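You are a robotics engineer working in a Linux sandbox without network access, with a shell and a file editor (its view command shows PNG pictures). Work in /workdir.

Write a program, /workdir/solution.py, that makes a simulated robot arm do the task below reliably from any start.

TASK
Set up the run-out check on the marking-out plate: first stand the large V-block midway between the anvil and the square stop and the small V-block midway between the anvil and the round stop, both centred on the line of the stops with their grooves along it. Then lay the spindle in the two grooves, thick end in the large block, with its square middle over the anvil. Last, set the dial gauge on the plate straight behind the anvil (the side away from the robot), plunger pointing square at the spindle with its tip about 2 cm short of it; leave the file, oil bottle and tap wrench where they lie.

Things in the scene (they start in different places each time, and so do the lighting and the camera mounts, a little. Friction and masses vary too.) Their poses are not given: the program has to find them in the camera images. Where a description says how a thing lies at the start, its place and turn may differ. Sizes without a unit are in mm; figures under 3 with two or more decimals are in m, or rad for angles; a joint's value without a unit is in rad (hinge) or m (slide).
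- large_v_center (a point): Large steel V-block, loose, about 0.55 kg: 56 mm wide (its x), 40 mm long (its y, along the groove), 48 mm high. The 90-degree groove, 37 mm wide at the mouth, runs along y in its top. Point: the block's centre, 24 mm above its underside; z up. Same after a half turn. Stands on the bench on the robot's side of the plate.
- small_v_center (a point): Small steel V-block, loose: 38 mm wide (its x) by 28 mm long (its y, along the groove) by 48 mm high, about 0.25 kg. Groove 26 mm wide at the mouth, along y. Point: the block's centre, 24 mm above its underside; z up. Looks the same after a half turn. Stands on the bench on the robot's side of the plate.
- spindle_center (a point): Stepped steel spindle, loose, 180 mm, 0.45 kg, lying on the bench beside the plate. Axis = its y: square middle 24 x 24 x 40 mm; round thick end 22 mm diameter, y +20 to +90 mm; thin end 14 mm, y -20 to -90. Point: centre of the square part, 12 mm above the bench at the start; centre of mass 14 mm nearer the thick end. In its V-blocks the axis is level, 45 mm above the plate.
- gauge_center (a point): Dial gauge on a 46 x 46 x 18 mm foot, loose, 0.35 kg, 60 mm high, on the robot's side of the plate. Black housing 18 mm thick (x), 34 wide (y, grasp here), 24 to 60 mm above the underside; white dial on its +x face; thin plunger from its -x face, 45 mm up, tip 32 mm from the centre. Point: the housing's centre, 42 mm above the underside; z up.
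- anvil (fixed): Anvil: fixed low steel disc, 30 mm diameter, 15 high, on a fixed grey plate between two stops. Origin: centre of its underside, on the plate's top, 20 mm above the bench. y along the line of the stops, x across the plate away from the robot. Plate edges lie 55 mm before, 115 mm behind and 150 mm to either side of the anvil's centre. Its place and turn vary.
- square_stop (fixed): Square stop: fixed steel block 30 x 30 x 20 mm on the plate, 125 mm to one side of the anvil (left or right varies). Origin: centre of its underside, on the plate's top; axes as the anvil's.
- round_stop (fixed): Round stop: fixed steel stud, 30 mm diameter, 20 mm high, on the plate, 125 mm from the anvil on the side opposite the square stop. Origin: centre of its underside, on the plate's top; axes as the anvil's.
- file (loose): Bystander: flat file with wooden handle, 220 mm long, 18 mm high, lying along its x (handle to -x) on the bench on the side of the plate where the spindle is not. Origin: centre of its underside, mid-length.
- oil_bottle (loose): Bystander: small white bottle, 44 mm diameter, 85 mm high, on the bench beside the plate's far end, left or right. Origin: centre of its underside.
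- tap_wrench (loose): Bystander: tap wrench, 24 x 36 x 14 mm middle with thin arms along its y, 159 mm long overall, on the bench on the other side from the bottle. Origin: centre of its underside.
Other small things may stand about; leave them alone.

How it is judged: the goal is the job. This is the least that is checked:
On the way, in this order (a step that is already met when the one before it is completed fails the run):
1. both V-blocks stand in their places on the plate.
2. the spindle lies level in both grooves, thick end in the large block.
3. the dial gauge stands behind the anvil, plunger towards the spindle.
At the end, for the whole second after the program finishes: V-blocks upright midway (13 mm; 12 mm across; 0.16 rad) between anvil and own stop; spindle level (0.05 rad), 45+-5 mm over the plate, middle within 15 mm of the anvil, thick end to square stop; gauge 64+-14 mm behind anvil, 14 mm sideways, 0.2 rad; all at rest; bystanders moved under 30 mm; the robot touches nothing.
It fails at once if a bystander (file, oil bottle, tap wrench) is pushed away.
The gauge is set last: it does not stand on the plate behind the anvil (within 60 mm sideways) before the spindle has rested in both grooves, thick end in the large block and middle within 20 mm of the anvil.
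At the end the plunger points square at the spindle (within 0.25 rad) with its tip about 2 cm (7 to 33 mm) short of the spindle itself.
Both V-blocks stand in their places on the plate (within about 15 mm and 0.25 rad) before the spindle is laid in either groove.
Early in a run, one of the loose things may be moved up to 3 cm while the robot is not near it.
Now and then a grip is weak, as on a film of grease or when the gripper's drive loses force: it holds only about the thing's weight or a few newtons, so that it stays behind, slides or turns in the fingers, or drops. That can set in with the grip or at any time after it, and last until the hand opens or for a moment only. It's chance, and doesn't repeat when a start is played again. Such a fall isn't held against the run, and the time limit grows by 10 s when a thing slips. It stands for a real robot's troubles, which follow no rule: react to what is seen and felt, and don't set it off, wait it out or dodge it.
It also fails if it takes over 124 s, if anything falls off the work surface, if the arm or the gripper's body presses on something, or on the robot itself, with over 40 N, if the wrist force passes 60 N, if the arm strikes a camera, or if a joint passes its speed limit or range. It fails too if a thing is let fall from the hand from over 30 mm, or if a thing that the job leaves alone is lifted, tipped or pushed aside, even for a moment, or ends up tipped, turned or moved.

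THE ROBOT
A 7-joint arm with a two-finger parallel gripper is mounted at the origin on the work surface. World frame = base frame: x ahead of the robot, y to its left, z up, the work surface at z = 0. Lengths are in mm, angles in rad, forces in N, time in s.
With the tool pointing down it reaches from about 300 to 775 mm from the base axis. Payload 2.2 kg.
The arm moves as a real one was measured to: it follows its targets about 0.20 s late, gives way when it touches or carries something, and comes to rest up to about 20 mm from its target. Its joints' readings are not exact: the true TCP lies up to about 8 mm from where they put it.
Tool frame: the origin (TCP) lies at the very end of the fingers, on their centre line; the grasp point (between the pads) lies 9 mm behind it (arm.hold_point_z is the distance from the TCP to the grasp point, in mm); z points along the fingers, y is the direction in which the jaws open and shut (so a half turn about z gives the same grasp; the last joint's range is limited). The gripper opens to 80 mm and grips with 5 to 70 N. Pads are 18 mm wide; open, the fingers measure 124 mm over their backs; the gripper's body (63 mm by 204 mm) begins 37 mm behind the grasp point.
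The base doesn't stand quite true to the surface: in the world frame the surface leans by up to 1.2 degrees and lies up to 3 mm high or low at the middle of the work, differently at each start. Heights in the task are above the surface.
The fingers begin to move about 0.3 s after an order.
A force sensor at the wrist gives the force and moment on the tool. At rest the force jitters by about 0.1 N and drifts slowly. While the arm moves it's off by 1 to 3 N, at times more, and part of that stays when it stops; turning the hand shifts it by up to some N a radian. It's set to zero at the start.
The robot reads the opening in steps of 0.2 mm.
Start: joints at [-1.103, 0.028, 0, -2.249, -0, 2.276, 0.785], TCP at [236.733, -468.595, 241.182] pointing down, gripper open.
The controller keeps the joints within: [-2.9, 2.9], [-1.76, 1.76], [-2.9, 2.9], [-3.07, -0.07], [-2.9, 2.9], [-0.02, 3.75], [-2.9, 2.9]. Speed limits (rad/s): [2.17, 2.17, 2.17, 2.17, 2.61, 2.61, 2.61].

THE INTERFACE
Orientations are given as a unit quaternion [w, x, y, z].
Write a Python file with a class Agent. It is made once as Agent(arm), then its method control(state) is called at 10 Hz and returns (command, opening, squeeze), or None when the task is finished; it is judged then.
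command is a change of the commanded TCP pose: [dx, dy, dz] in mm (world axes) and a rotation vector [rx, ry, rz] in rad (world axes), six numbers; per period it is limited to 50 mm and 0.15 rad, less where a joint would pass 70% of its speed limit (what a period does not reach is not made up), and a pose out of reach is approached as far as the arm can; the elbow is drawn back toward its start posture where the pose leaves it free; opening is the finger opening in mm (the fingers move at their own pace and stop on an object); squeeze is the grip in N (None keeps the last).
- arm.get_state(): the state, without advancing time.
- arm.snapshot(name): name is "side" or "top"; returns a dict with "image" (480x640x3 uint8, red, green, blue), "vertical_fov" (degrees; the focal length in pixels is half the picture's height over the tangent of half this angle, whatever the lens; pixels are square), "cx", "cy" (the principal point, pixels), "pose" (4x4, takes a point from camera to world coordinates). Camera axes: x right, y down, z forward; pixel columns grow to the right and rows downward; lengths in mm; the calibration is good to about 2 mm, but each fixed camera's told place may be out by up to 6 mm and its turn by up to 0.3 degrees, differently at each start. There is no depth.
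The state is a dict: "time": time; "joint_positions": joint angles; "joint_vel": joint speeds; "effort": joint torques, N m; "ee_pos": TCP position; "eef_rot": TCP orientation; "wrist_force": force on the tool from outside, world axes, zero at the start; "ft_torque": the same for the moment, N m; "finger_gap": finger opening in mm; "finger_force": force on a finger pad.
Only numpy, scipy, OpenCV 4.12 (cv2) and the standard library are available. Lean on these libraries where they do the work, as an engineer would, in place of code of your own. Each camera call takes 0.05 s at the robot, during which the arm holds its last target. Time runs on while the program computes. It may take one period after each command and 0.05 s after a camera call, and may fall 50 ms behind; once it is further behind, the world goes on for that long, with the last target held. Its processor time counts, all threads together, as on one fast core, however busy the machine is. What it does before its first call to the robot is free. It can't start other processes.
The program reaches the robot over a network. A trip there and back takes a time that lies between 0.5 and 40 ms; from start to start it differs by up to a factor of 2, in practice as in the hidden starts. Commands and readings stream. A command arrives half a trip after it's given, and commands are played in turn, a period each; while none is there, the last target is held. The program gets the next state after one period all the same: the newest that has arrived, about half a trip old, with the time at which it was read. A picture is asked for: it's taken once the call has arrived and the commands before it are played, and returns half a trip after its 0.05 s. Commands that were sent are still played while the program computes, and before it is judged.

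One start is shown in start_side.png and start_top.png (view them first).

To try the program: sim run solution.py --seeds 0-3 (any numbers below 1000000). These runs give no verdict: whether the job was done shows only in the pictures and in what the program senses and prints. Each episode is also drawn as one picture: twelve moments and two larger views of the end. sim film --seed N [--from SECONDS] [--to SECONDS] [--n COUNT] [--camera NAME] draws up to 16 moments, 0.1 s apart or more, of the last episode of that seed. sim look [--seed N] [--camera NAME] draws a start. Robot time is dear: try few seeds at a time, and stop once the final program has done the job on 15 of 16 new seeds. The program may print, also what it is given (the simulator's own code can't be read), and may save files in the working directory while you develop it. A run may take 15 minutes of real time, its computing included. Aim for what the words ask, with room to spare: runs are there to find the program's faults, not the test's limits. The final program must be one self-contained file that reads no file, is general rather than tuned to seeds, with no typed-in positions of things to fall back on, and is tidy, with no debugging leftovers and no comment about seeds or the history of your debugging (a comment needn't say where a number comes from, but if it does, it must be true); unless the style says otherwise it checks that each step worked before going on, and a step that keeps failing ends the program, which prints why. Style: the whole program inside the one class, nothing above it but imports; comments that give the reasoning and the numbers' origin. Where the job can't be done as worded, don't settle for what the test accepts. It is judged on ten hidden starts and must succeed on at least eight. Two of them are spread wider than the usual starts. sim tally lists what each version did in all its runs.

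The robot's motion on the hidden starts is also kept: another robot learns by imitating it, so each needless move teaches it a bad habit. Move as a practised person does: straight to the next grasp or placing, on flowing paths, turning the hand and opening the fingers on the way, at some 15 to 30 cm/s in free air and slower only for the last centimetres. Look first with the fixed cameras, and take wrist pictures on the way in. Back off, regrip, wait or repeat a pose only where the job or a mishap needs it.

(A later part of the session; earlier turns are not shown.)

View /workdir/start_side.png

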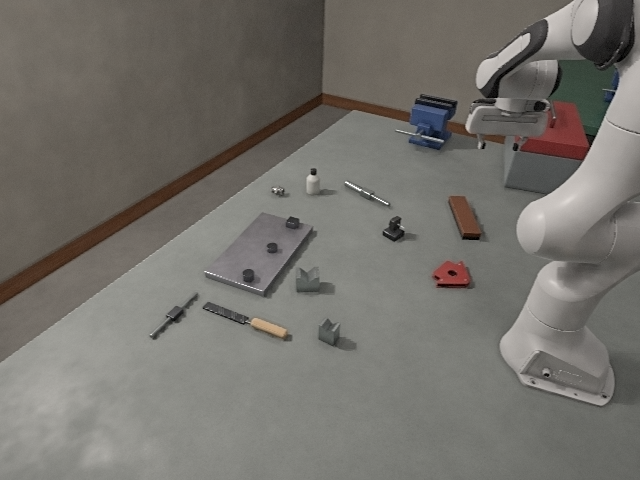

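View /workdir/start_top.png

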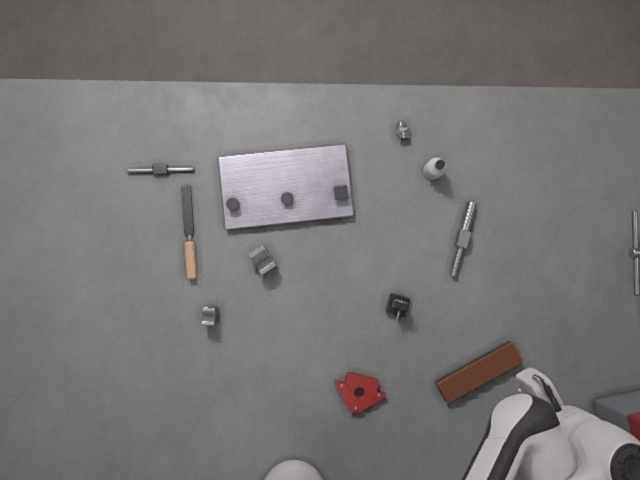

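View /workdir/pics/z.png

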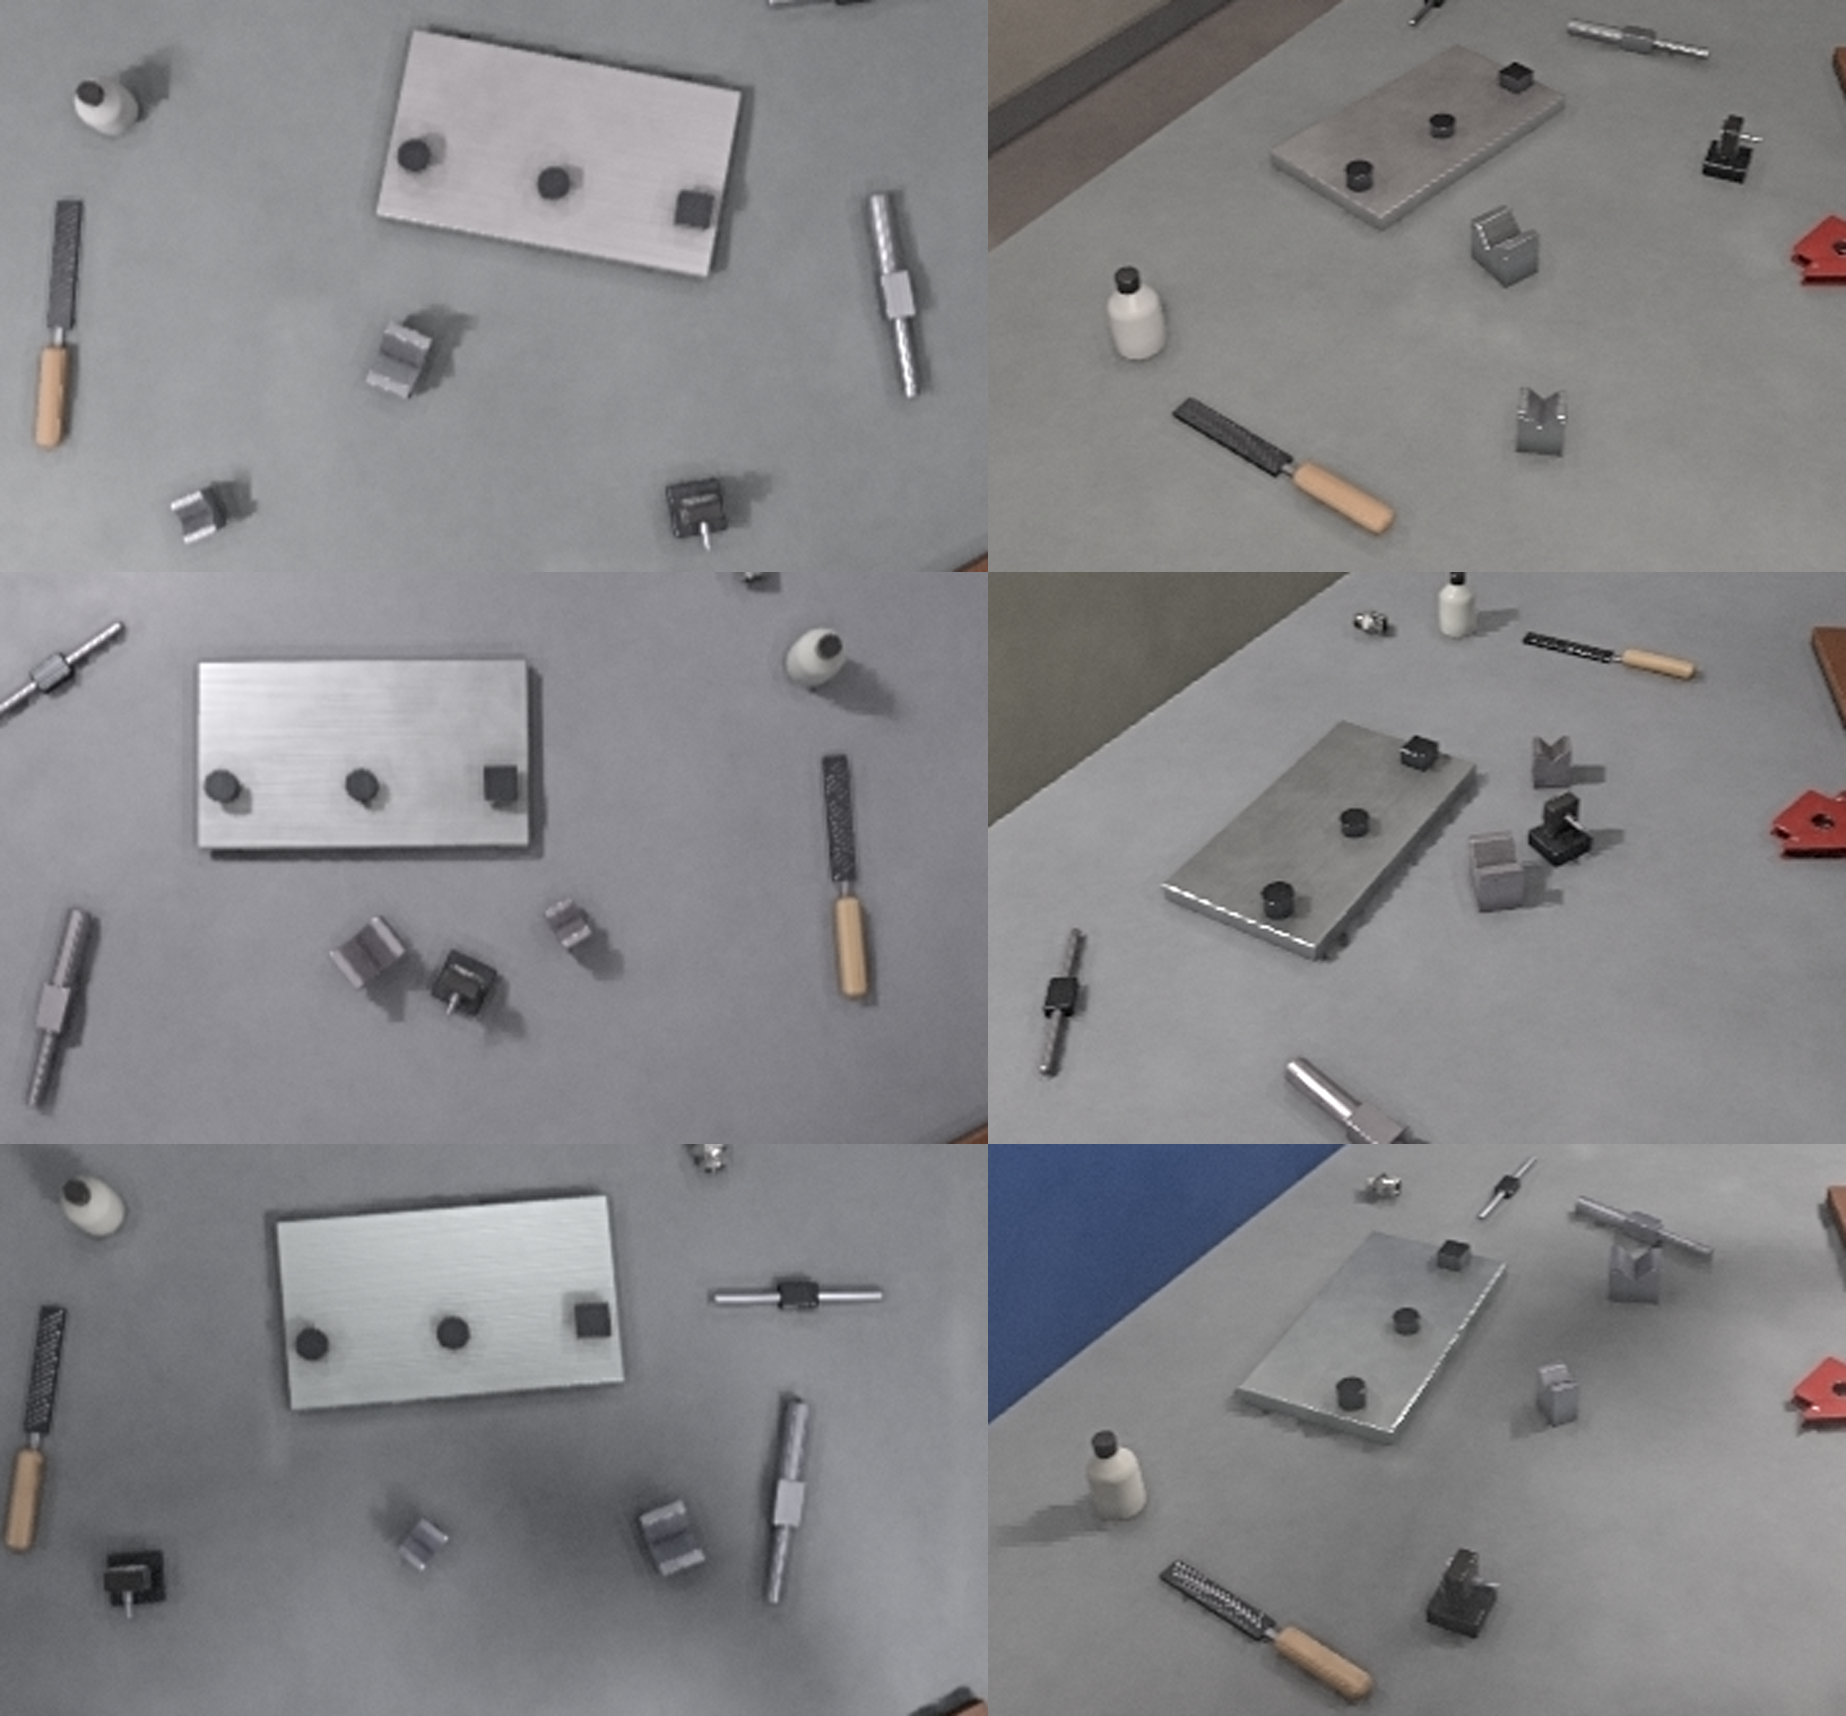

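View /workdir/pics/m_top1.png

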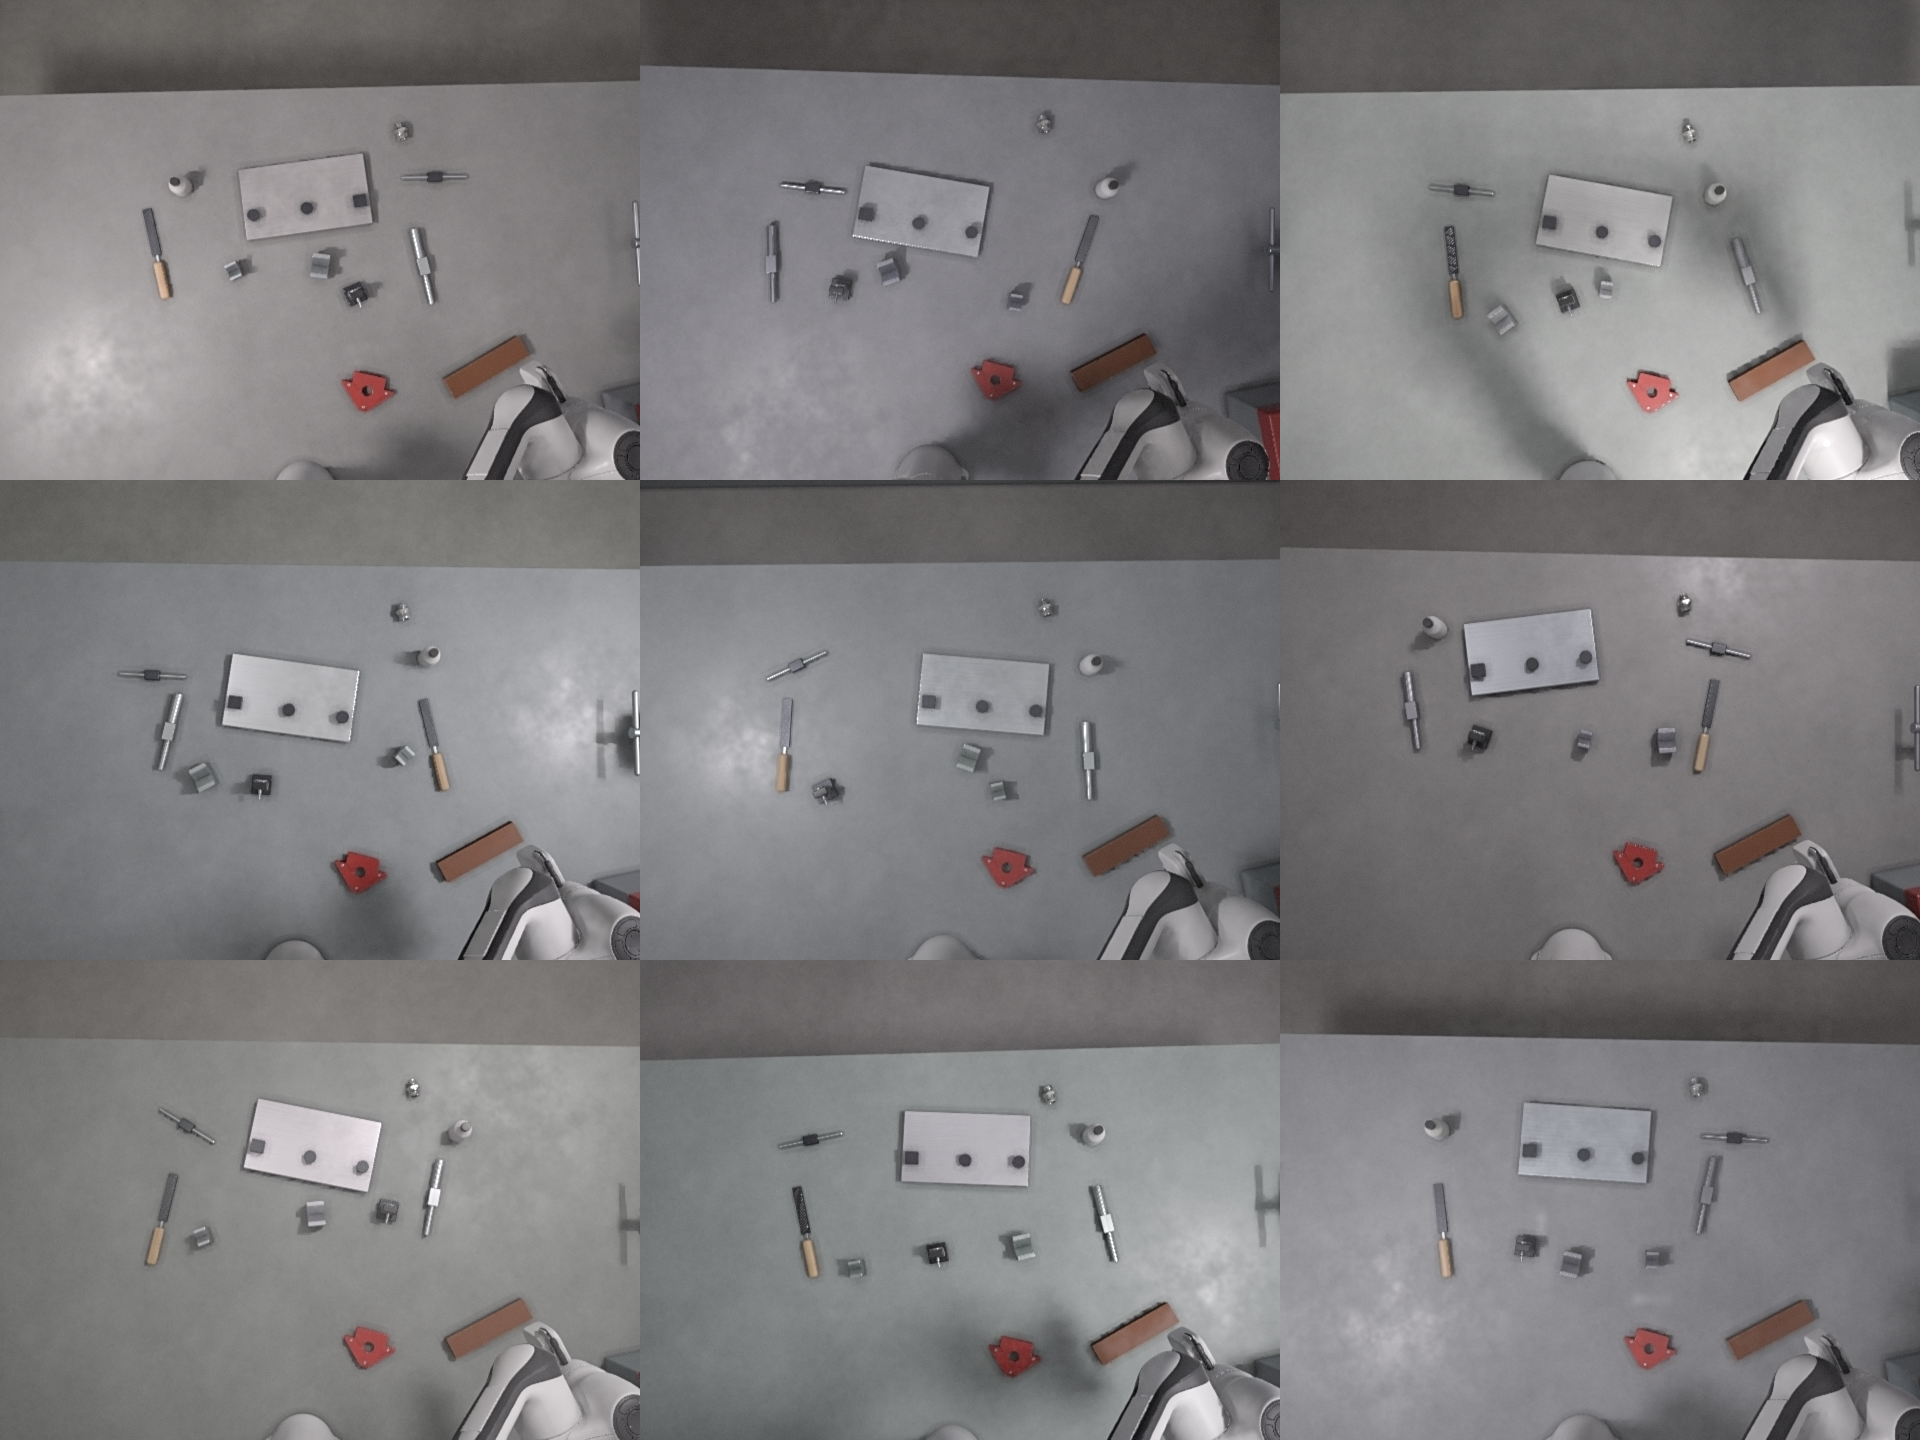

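```bash
cd /workdir; mkdir -p log; cat > probe2.py <<'E'
import numpy as np, pickle, time, os
from scipy.spatial.transform import Rotation as R
class Agent:
    def __init__(s, arm):
        s.arm=arm; s.g=s.run(); s.log=[]; s.pics=[]
    def run(s):
        p=np.array([236.733,-468.595,241.182,-1.103]); 
        for q,T,op in [((450,-150,130,0),2.2,80),((450,150,130,0.6),1.6,60),((450,150,100,0.6),1,60),((600,0,130,1.57),1.5,80),((600,5,130,1.57),.5,40),((420,-200,130,-1.57),2.5,80),((520,300,130,0),2.5,50),((520,0,130,-0.6),1.8,0)]:
            q=np.array(q,float); n=int(T*10); p0=p.copy()
            for i in range(1,n+13):
                u=min(1,i/n); x=p0+(q-p0)*(10*u**3-15*u**4+6*u**5); d=x-p; p=x
                s.log.append((p.copy(),op,s.st))
                yield [d[0],d[1],d[2],0,0,d[3]],op,40
            s.pics.append(dict(top=s.arm.snapshot('top'),side=s.arm.snapshot('side'),st=s.arm.get_state()))
        pickle.dump((s.log,s.pics),open('/workdir/log/p%d.pkl'%len(os.listdir('/workdir/log')),'wb'))
    def control(s, st):
        s.st=st
        return next(s.g,None)
E
sim run probe2.py --seeds 0-0;sim run probe2.py --seeds 6-6; python3 -c "import matplotlib; print(matplotlib.__version__)"
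cat > a.py <<'E'
import pickle,numpy as np,cv2
from scipy.spatial.transform import Rotation as R
np.set_printoptions(suppress=True,precision=2,linewidth=200)
log,pics=pickle.load(open('log/p0.pkl','rb'))
for p,op,st in log[:130]:
    r=R.from_quat(st['eef_rot'],scalar_first=True); ref=R.from_euler('z',p[3])*R.from_euler('x',np.pi)
    print('%.2f'%st['time'],p[:3].round(1),(st['ee_pos']-p[:3]).round(1),((r*ref.inv()).as_rotvec()*1000).round(),st['wrist_force'].round(1),st['ft_torque'],op,round(st['finger_gap'],1))
for k in (0,1):
  log,pics=pickle.load(open('log/p%d.pkl'%k,'rb'))
  rows=[]
  for n in('top','side'):
    row=[]
    for d in pics:
        c=d[n];P=np.linalg.inv(c['pose'])@np.r_[d['st']['ee_pos'],1];f=240/np.tan(np.radians(c['vertical_fov']/2))
        u=P[:2]/P[2]*f+[c['cx'],c['cy']]
        o=u-[60,60 if n=='top' else 90]
        im=cv2.warpAffine(c['image'][:,:,::-1],np.array([[4,0,-4*o[0]],[0,4,-4*o[1]]]),(480,480),flags=cv2.INTER_CUBIC)
        cv2.circle(im,tuple(((u-o)*4).astype(int)),3,(0,0,255),-1);row.append(im)
    rows+=[np.hstack(row[:4]),np.hstack(row[4:])]
  cv2.imwrite('pics/h%d.png'%k,np.vstack(rows))
E
python3 a.py
```

View /workdir/pics/h0.png

```text
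seed 0: ran (25.36 s)
  peaks (forces smoothed over 0.04 s; joint_speed as a share of its limit): {'wrist_N': 1.15, 'joint_speed': 0.6}
seed 0 drawn, picture: /workdir/pics/film_21_0.png
1 run
seed 6: ran (25.34 s)
  peaks (forces smoothed over 0.04 s; joint_speed as a share of its limit): {'wrist_N': 1.17, 'joint_speed': 0.6}
seed 6 drawn, picture: /workdir/pics/film_22_6.png
1 run
0.00 [ 236.9 -468.3  241.1] [-1.4  2.1 -3.2] [ 7.  3. -1.] [0. 0. 0.] [-0.   -0.   -0.01] 80 80.4
0.10 [ 238.1 -466.5  240.5] [-2.6  0.3 -2.5] [ 7.  3. -7.] [ 0.  -0.1  0. ] [-0.    0.01 -0.  ] 80 80.4
0.20 [ 241.1 -462.1  238.9] [-5.6 -4.2 -1. ] [  7.   4. -23.] [-0.2 -0.  -0.2] [-0.02  0.    0.01] 80 80.4
0.30 [ 246.3 -454.3  236.2] [-10.8 -11.7   1.5] [  7.   4. -49.] [-0.3 -0.2  0.2] [-0.01  0.02 -0.  ] 80 80.4
0.40 [ 254.  -442.8  232.2] [-17.5 -21.5   4.4] [  9.   5. -86.] [-0.7 -0.3  0.5] [-0.05  0.04  0.01] 80 80.2
0.50 [ 264.2 -427.5  226.8] [-24.3 -32.3   7.2] [  14.    8. -126.] [-0.6 -0.5  0.4] [-0.06  0.04  0.  ] 80 79.9
0.60 [ 276.8 -408.7  220.3] [-30.4 -43.5   9.5] [  20.   13. -163.] [-1.  -0.7  0.3] [-0.07  0.02 -0.01] 80 79.9
0.70 [ 291.5 -386.8  212.6] [-35.4 -54.6  11.5] [  23.   16. -198.] [-1.2 -0.7  0.2] [-0.08  0.03 -0.  ] 80 79.9
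0.80 [ 307.8 -362.4  204.1] [-39.6 -64.   13.4] [  25.   18. -229.] [-1.  -0.4 -0.3] [-0.09  0.01 -0.  ] 80 79.9
0.90 [ 325.3 -336.3  195. ] [-42.7 -71.2  15.4] [  24.   21. -253.] [-0.9 -1.  -0.1] [-0.09  0.01 -0.01] 80 79.9
1.00 [ 343.4 -309.3  185.6] [-44.7 -75.6  17.1] [  23.   23. -270.] [-0.3 -0.2 -0.6] [-0.06  0.02 -0.  ] 80 79.9
1.10 [ 361.4 -282.3  176.2] [-45.6 -77.1  18.3] [  21.   25. -278.] [-0.3 -0.3 -0.2] [-0.03 -0.02  0.  ] 80 79.9
1.20 [ 378.9 -256.2  167.1] [-45.4 -75.9  18.8] [  18.   26. -278.] [ 0.4  0.7 -0.4] [-0.01 -0.03  0.01] 80 79.9
1.30 [ 395.3 -231.8  158.5] [-44.3 -71.8  18.8] [  15.   26. -270.] [-1.2 -0.2 -0.6] [-0.01 -0.04  0.01] 80 79.9
1.40 [ 409.9 -209.9  150.9] [-42.8 -65.1  19.4] [  12.   24. -255.] [-0.4  1.4 -0.6] [ 0.06 -0.01  0.02] 80 79.9
1.50 [ 422.5 -191.1  144.3] [-40.2 -56.6  19.8] [  10.   21. -233.] [-0.2  1.1 -0.1] [ 0.05 -0.01  0.03] 80 79.9
1.60 [ 432.7 -175.8  139. ] [-36.2 -46.8  18.8] [  10.   18. -207.] [-0.4  1.2  0.1] [ 0.08 -0.01 -0.01] 80 79.9
1.70 [ 440.4 -164.3  135. ] [-31.5 -36.6  16.4] [   9.   16. -174.] [-0.2  0.3 -0.1] [ 0.07 -0.05  0.  ] 80 79.9
1.80 [ 445.6 -156.5  132.3] [-27.4 -26.1  12.3] [   8.   16. -139.] [-0.8  0.7 -0.3] [ 0.07 -0.02  0.02] 80 79.9
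1.90 [ 448.6 -152.1  130.7] [-23.4 -15.9   7.7] [   7.   17. -104.] [-0.2  0.4 -0.3] [ 0.07 -0.01  0.02] 80 79.9
2.00 [ 449.8 -150.3  130.1] [-18.8  -7.2   3.9] [  7.  17. -72.] [-0.6  0.1 -0.1] [ 0.06 -0.01  0.01] 80 79.9
2.10 [ 450. -150.  130.] [-14.3  -0.6   1.2] [  8.  18. -47.] [-0.8  0.1  0.1] [ 0.03  0.01 -0.  ] 80 79.9
2.20 [ 450. -150.  130.] [-11.    3.7  -0.4] [ 10.  17. -32.] [-1.1  0.  -0.1] [ 0.06  0.   -0.01] 80 79.9
2.30 [ 450. -150.  130.] [-9.3  5.4 -1.2] [ 11.  17. -24.] [-0.9  0.3 -0. ] [0.02 0.   0.01] 80 79.9
2.40 [ 450. -150.  130.] [-8.7  5.1 -1.4] [ 10.  18. -21.] [-0.9 -0.  -0.3] [0.02 0.01 0.01] 80 79.9
2.50 [ 450. -150.  130.] [-8.7  4.3 -1.4] [  9.  18. -19.] [-1.  -0.3  0. ] [-0.01  0.02  0.04] 80 79.9
2.60 [ 450. -150.  130.] [-8.8  3.7 -1.4] [  8.  18. -18.] [-0.9 -0.3 -0. ] [0.01 0.02 0.01] 80 79.9
2.70 [ 450. -150.  130.] [-8.9  3.5 -1.5] [  8.  18. -18.] [-0.8 -0.1 -0.2] [-0.    0.03  0.01] 80 79.9
2.80 [ 450. -150.  130.] [-8.8  3.5 -1.5] [  7.  19. -17.] [-0.6 -0.2 -0.1] [ 0.01  0.02 -0.  ] 80 79.9
2.90 [ 450. -150.  130.] [-8.8  3.5 -1.6] [  6.  19. -16.] [-0.6 -0.3 -0.1] [0.03 0.02 0.01] 80 79.9
3.00 [ 450. -150.  130.] [-8.8  3.4 -1.6] [  5.  19. -15.] [-0.8 -0.5 -0.1] [0.02 0.01 0.03] 80 79.9
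3.10 [ 450. -150.  130.] [-8.9  3.3 -1.7] [  4.  20. -15.] [-0.6 -0.  -0.1] [0.02 0.   0.01] 80 79.9
3.20 [ 450. -150.  130.] [-8.9  3.2 -1.7] [  4.  20. -14.] [-0.8 -0.4 -0.1] [ 0.01 -0.01  0.03] 80 79.9
3.30 [ 450. -150.  130.] [-8.9  3.1 -1.8] [  3.  20. -14.] [-0.7 -0.2 -0.2] [ 0.03 -0.    0.02] 80 79.9
3.40 [ 450.  -149.3  130. ] [-8.9  2.3 -1.8] [  2.  20. -14.] [-0.8 -0.3 -0. ] [0.01 0.02 0.01] 60 79.9
3.61 [ 450.  -145.2  130. ] [-8.9 -1.9 -1.9] [  1.  21. -22.] [-1.  -0.1 -0.2] [0.01 0.02 0.01] 60 79.9
3.71 [ 450.  -135.4  130. ] [ -8.9 -11.6  -1.9] [  1.  21. -41.] [-1.  -0.4 -0.2] [-0.    0.01  0.03] 60 79.9
3.81 [ 450.  -118.9  130. ] [ -8.5 -26.8  -1.9] [  0.  21. -69.] [-1.  -0.9 -0.4] [-0.02  0.03 -0.01] 60 79.9
3.91 [450. -96. 130.] [ -7.1 -45.4  -1.9] [  -1.   21. -104.] [-0.7 -0.8 -0.3] [-0.04  0.04  0.03] 60 73.9
4.01 [450.  -67.4 130. ] [ -4.7 -64.9  -2.2] [  -1.   22. -139.] [-0.8 -0.8  0. ] [-0.07  0.01  0.01] 60 64.2
4.11 [450.  -34.8 130. ] [ -2.2 -81.8  -3.6] [  -1.   24. -170.] [-0.5 -1.7  0.4] [-0.12  0.03 -0.  ] 60 60.5
4.21 [450.   0. 130.] [  0.1 -92.9  -5.9] [  -0.   26. -189.] [-0.1 -1.7  0.3] [-0.08  0.   -0.02] 60 60.1
4.31 [450.   34.8 130. ] [  1.9 -97.7  -7.9] [   0.   29. -195.] [-0.7 -0.9 -0.6] [-0.05 -0.   -0.  ] 60 60.1
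4.41 [450.   67.4 130. ] [  2.6 -96.3  -8.6] [   1.   29. -187.] [-1.5  0.3  0.1] [ 0.01 -0.01  0.02] 60 60.1
4.51 [450.  96. 130.] [  2.4 -89.1  -8.2] [   1.   29. -171.] [-0.4 -0.3 -0.7] [0.02 0.01 0.03] 60 60.1
4.61 [450.  118.9 130. ] [  0.8 -76.8  -7.4] [   1.   27. -149.] [-0.3  0.3  0.2] [0.08 0.02 0.03] 60 60.1
4.71 [450.  135.4 130. ] [ -2.9 -61.1  -6.9] [   2.   26. -121.] [-1.4 -0.6  0.2] [0.09 0.03 0.01] 60 60.1
4.81 [450.  145.2 130. ] [ -6.3 -44.   -5.5] [  3.  23. -89.] [-1.4 -0.5 -0.4] [0.11 0.07 0.01] 60 60.1
4.91 [450.  149.3 130. ] [ -8.2 -27.5  -3.3] [  4.  17. -55.] [-0.5  0.1  0.1] [0.12 0.06 0.03] 60 60.1
5.01 [450. 150. 130.] [ -8.9 -14.2  -1.4] [  4.  11. -26.] [-0.6 -0.3  0.1] [0.09 0.06 0.01] 60 60.1
5.11 [450. 150. 130.] [-9.1 -5.6 -0.6] [ 5.  8. -8.] [-1.6 -0.2 -0.1] [0.09 0.05 0.02] 60 60.1
5.21 [450. 150. 130.] [-9.  -1.7 -0.7] [ 6.  7. -0.] [-1.1 -0.5 -0.1] [0.06 0.07 0.03] 60 60.1
5.31 [450. 150. 130.] [-8.5 -1.4 -1.2] [ 5.  8. -0.] [-0.9 -0.8 -0.3] [0.03 0.05 0.  ] 60 60.1
5.41 [450. 150. 130.] [-8.  -2.3 -1.7] [ 4.  8. -2.] [-1.1 -0.5 -0.2] [ 0.02  0.05 -0.  ] 60 60.1
5.51 [450. 150. 130.] [-7.6 -3.1 -2.1] [ 3.  9. -3.] [-1.  -0.9  0.1] [-0.    0.04  0.01] 60 60.1
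5.61 [450. 150. 130.] [-7.5 -3.3 -2.2] [ 2.  8. -4.] [-0.9 -0.6  0.1] [0.   0.05 0.03] 60 60.1
5.71 [450. 150. 130.] [-7.4 -3.3 -2.3] [ 1.  8. -3.] [-0.9 -0.8  0.1] [-0.    0.06  0.01] 60 60.1
5.81 [450. 150. 130.] [-7.4 -3.3 -2.3] [ 0.  8. -3.] [-0.9 -0.4 -0.1] [-0.    0.04  0.01] 60 60.1
5.91 [450. 150. 130.] [-7.3 -3.3 -2.4] [-1.  8. -2.] [-1.  -0.6 -0.1] [0.   0.05 0.02] 60 60.1
6.01 [450. 150. 130.] [-7.3 -3.4 -2.5] [-2.  7. -2.] [-1.1 -0.6  0. ] [0.   0.05 0.01] 60 60.1
6.11 [450. 150. 130.] [-7.2 -3.5 -2.6] [-3.  7. -2.] [-1.  -0.7  0.1] [0.02 0.05 0.03] 60 60.1
6.21 [450. 150. 130.] [-7.1 -3.6 -2.6] [-4.  7. -2.] [-1.  -0.7 -0.1] [0.02 0.05 0.01] 60 60.1
6.31 [450.  150.  129.7] [-7.1 -3.7 -2.4] [-5.  7. -1.] [-1.1 -0.7 -0.2] [0.03 0.06 0.01] 60 60.1
6.52 [450.  150.  128.3] [-7.  -3.7 -1. ] [-6.  7. -1.] [-1.  -0.7 -0. ] [0.03 0.08 0.01] 60 60.1
6.62 [450.  150.  125.1] [-7.  -3.8  2.1] [-7.  6. -1.] [-1.  -0.4 -0. ] [0.02 0.05 0.  ] 60 60.1
6.72 [450.  150.  120.5] [-7.  -4.   6.5] [-7.  7. -1.] [-1.  -0.8  0.2] [0.02 0.06 0.01] 60 60.1
6.82 [450. 150. 115.] [-7.4 -4.2 11. ] [-8.  9. -1.] [-0.9 -0.6  0.1] [0.01 0.05 0.03] 60 60.1
6.92 [450.  150.  109.5] [-8.3 -4.4 14.1] [-9. 12. -1.] [-1.4 -0.7  0.5] [0.02 0.04 0.04] 60 60.1
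7.02 [450.  150.  104.9] [-8.6 -4.3 15.1] [-9. 14. -1.] [-1.1 -0.7  0.3] [0.03 0.03 0.02] 60 60.1
7.12 [450.  150.  101.7] [-8.7 -4.1 13.3] [-7. 16. -1.] [-1.1 -0.4  0.4] [0.02 0.02 0.01] 60 60.1
7.22 [450.  150.  100.3] [-9.  -4.   9.3] [-6. 17. -2.] [-1.1 -0.4 -0.1] [0.03 0.04 0.02] 60 60.1
7.32 [450. 150. 100.] [-9.3 -4.   4.5] [-4. 19. -3.] [-0.9 -0.7 -0.1] [0.   0.03 0.02] 60 60.1
7.42 [450. 150. 100.] [-9.5 -4.   0.8] [-4. 20. -3.] [-1.3 -0.6 -0.3] [0.02 0.02 0.02] 60 60.1
7.52 [450. 150. 100.] [-9.3 -4.  -1.1] [-4. 21. -3.] [-0.8 -0.7 -0.2] [0.03 0.02 0.01] 60 60.1
7.62 [450. 150. 100.] [-9.  -3.9 -1.7] [-5. 21. -3.] [-0.9 -0.6  0. ] [ 0.01  0.03 -0.  ] 60 60.1
7.72 [450. 150. 100.] [-8.6 -3.9 -1.5] [-5. 20. -2.] [-0.7 -0.5  0.1] [0.01 0.04 0.01] 60 60.1
7.82 [450. 150. 100.] [-8.3 -3.8 -1.4] [-6. 19. -2.] [-0.8 -0.4  0. ] [0.03 0.02 0.02] 60 60.1
7.92 [450. 150. 100.] [-8.3 -3.8 -1.4] [-7. 19. -2.] [-0.9 -0.3  0.1] [ 0.02  0.04 -0.  ] 60 60.1
8.02 [450. 150. 100.] [-8.2 -3.9 -1.4] [-8. 19. -1.] [-0.9 -0.7  0.2] [0.03 0.02 0.02] 60 60.1
8.12 [450. 150. 100.] [-8.2 -4.  -1.5] [-8. 19. -1.] [-0.9 -0.5  0.1] [0.01 0.04 0.01] 60 60.1
8.22 [450. 150. 100.] [-8.2 -4.1 -1.5] [-9. 18. -1.] [-1.  -0.6  0.2] [0.03 0.02 0.01] 60 60.1
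8.32 [450. 150. 100.] [-8.2 -4.1 -1.5] [-10.  18.  -1.] [-0.9 -0.5  0.1] [0.02 0.03 0.01] 60 60.1
8.42 [450. 150. 100.] [-8.1 -4.2 -1.5] [-11.  18.  -1.] [-0.9 -0.6  0.1] [ 0.03  0.05 -0.01] 60 60.1
8.52 [450. 150. 100.] [-8.1 -4.3 -1.6] [-11.  18.  -1.] [-1.1 -0.6 -0. ] [0.02 0.02 0.03] 60 60.1
8.62 [450.4 149.6 100.1] [-8.5 -3.9 -1.7] [-12.  18.  -3.] [-1.1 -0.9  0.1] [0.03 0.01 0.  ] 80 60.1
8.82 [452.9 147.1 100.6] [-10.9  -1.5  -2.2] [-13.  17. -19.] [-1.  -0.6  0.1] [0.03 0.02 0.01] 80 60.1
8.93 [458.7 141.3 101.7] [-16.6   4.2  -3.3] [-14.  17. -56.] [-1.1 -0.7  0.3] [0.05 0.05 0.03] 80 60.1
9.03 [468.3 131.7 103.7] [-25.3  13.2  -4.9] [ -14.   15. -114.] [-1.4 -0.6  0.2] [ 0.03  0.09 -0.01] 80 60.1
9.12 [481.5 118.5 106.3] [-35.7  24.2  -6.5] [ -14.   11. -178.] [-1.4 -0.4  0.4] [ 0.06  0.11 -0.01] 80 66.1
9.22 [497.6 102.4 109.5] [-45.9  35.8  -8. ] [ -13.    4. -240.] [-1.9 -0.3 -0.7] [0.06 0.12 0.01] 80 75.8
9.32 [515.7  84.3 113.1] [-54.1  45.5  -9.2] [ -10.   -4. -292.] [-1.2  0.1 -0.1] [0.09 0.13 0.02] 80 79.5
9.43 [534.3  65.7 116.9] [-59.8  51.   -9.9] [  -9.   -9. -329.] [-1.4  0.1  1. ] [ 0.04  0.12 -0.01] 80 79.9
9.53 [552.4  47.6 120.5] [-62.   52.   -9.8] [  -9.  -11. -347.] [-1.3 -0.3 -0.5] [0.03 0.12 0.03] 80 79.9
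9.62 [568.5  31.5 123.7] [-60.5  49.   -8.8] [  -8.  -12. -341.] [ 0.3 -0.9  0.7] [-0.    0.08 -0.  ] 80 79.9
9.72 [581.7  18.3 126.3] [-55.6  42.6  -7.3] [  -9.  -12. -314.] [-1.2 -1.2 -0.7] [-0.02  0.08  0.02] 80 79.9
9.82 [591.3   8.7 128.3] [-47.9  33.6  -5.6] [  -9.  -11. -268.] [-0.  -1.3 -0.1] [-0.03  0.04  0.04] 80 79.9
9.93 [597.1   2.9 129.4] [-38.3  23.   -4. ] [  -9.  -11. -209.] [-0.5 -1.3 -0.5] [-0.08  0.04  0.04] 80 79.9
10.03 [599.6   0.4 129.9] [-27.9  12.5  -2.9] [  -9.   -9. -145.] [-0.4 -0.8 -1. ] [-0.08  0.02  0.04] 80 79.9
10.12 [600.   0. 130.] [-18.7   4.   -2.3] [ -8.  -8. -89.] [-0.  -1.5 -0.5] [-0.1  -0.    0.03] 80 79.9
10.22 [600.   0. 130.] [-12.3  -0.8  -2.5] [ -8.  -6. -51.] [-0.9 -1.5  0.2] [-0.11  0.02  0.03] 80 79.9
10.32 [600.   0. 130.] [-8.8 -2.  -3.1] [ -8.  -5. -31.] [-0.4 -1.6  0.2] [-0.09  0.03  0.02] 80 79.9
10.43 [600.   0. 130.] [-7.3 -1.7 -3.7] [ -7.  -4. -21.] [-0.4 -1.3  0. ] [-0.03  0.04  0.01] 80 79.9
10.53 [600.   0. 130.] [-6.8 -1.5 -4. ] [ -7.  -4. -17.] [-0.8 -1.4 -0. ] [-0.06  0.08  0.01] 80 79.9
10.62 [600.   0. 130.] [-6.7 -1.5 -4. ] [ -7.  -4. -15.] [-0.8 -1.4  0.1] [-0.04  0.06  0.  ] 80 79.9
10.72 [600.   0. 130.] [-6.6 -1.5 -3.9] [ -7.  -4. -14.] [-0.9 -1.6 -0. ] [-0.05  0.07  0.01] 80 79.9
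10.82 [600.   0. 130.] [-6.6 -1.5 -3.9] [ -7.  -4. -13.] [-0.8 -1.5  0. ] [-0.05  0.06  0.  ] 80 79.9
10.93 [600.   0. 130.] [-6.6 -1.5 -3.9] [ -7.  -4. -12.] [-0.8 -1.3 -0.1] [-0.04  0.07  0.01] 80 79.9
11.03 [600.   0. 130.] [-6.6 -1.5 -3.9] [ -7.  -4. -12.] [-0.8 -1.2  0.1] [-0.04  0.07  0.01] 80 79.9
11.12 [600.   0. 130.] [-6.6 -1.5 -3.9] [ -7.  -4. -11.] [-0.7 -1.4 -0.1] [-0.05  0.06  0.01] 80 79.9
11.22 [600.   0. 130.] [-6.6 -1.5 -3.9] [ -7.  -4. -11.] [-0.7 -1.4  0.1] [-0.05  0.05  0.02] 80 79.9
11.32 [600.   0. 130.] [-6.6 -1.3 -3.9] [ -7.  -4. -10.] [-1.  -1.4 -0. ] [-0.05  0.08  0.03] 80 79.9
11.43 [600.    0.3 130. ] [-6.6 -1.4 -3.9] [ -7.  -4. -10.] [-0.7 -1.4 -0.1] [-0.04  0.08  0.01] 40 79.9
11.63 [600.    1.6 130. ] [-6.6 -2.7 -3.9] [-8. -4. -9.] [-1.  -1.5  0.2] [-0.06  0.06  0.01] 40 79.9
11.73 [600.    3.4 130. ] [-6.6 -4.5 -3.9] [-9. -4. -9.] [-0.6 -1.4 -0.1] [-0.07  0.07  0.01] 40 79.9
11.83 [600.    4.7 130. ] [-6.6 -5.4 -4. ] [-9. -4. -8.] [-0.8 -1.6 -0.1] [-0.07  0.06  0.01] 40 79.9
11.93 [600.   5. 130.] [-6.6 -4.5 -4. ] [-9. -4. -7.] [-0.3 -1.7  0. ] [-0.05  0.06  0.02] 40 73.9
12.03 [600.   5. 130.] [-6.6 -2.9 -4. ] [-8. -4. -6.] [-0.7 -1.8 -0.2] [-0.03  0.07  0.02] 40 64.2
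12.13 [600.   5. 130.] [-6.6 -1.6 -4. ] [-8. -4. -4.] [-0.7 -1.4 -0.2] [-0.06  0.05  0.02] 40 54.3
12.23 [600.   5. 130.] [-6.6 -1.  -4. ] [-8. -3. -4.] [-0.6 -1.2 -0.1] [-0.03  0.05  0.02] 40 44.4
12.33 [600.   5. 130.] [-6.6 -1.  -4. ] [-8. -3. -5.] [-0.5 -1.2  0.2] [-0.04  0.04  0.01] 40 40.4
12.43 [600.   5. 130.] [-6.6 -1.2 -4. ] [-9. -3. -6.] [-0.9 -1.3  0. ] [-0.05  0.07  0.02] 40 40.0
12.53 [600.   5. 130.] [-6.6 -1.4 -4. ] [-9. -3. -6.] [-0.6 -1.2  0.1] [-0.07  0.06  0.01] 40 40.0
12.63 [600.   5. 130.] [-6.5 -1.4 -4. ] [-9. -3. -7.] [-0.7 -1.3  0.3] [-0.05  0.05  0.02] 40 40.0
12.73 [600.   5. 130.] [-6.5 -1.4 -4. ] [-9. -3. -7.] [-0.8 -1.4 -0.1] [-0.03  0.06  0.02] 40 40.0
12.83 [600.   5. 130.] [-6.5 -1.3 -4. ] [-9. -3. -8.] [-0.6 -1.4  0.1] [-0.06  0.05  0.02] 40 40.0
12.93 [600.   5. 130.] [-6.5 -1.3 -4. ] [-9. -3. -8.] [-0.7 -1.3  0. ] [-0.04  0.07  0.01] 40 40.0
13.03 [600.   5. 130.] [-6.5 -1.3 -4.1] [-9. -3. -8.] [-0.6 -1.4  0. ] [-0.06  0.05  0.03] 40 40.0
13.13 [600.   5. 130.] [-6.5 -1.3 -4.1] [-9. -3. -9.] [-0.7 -1.3  0.2] [-0.04  0.07  0.  ] 40 40.0
13.23 [599.9   4.9 130. ] [-6.4 -1.2 -4.1] [-9. -3. -7.] [-0.5 -1.3 -0.1] [-0.03  0.07  0.03] 80 40.0
13.43 [599.2   4.1 130. ] [-5.7 -0.4 -4.1] [-9. -3.  6.] [-0.8 -1.3  0.1] [-0.03  0.07 -0.01] 80 40.0
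Traceback (most recent call last):
  File "<string>", line 1, in <module>
    import matplotlib; print(matplotlib.__version__)
    ^^^^^^^^^^^^^^^^^
ModuleNotFoundError: No module named 'matplotlib'
```

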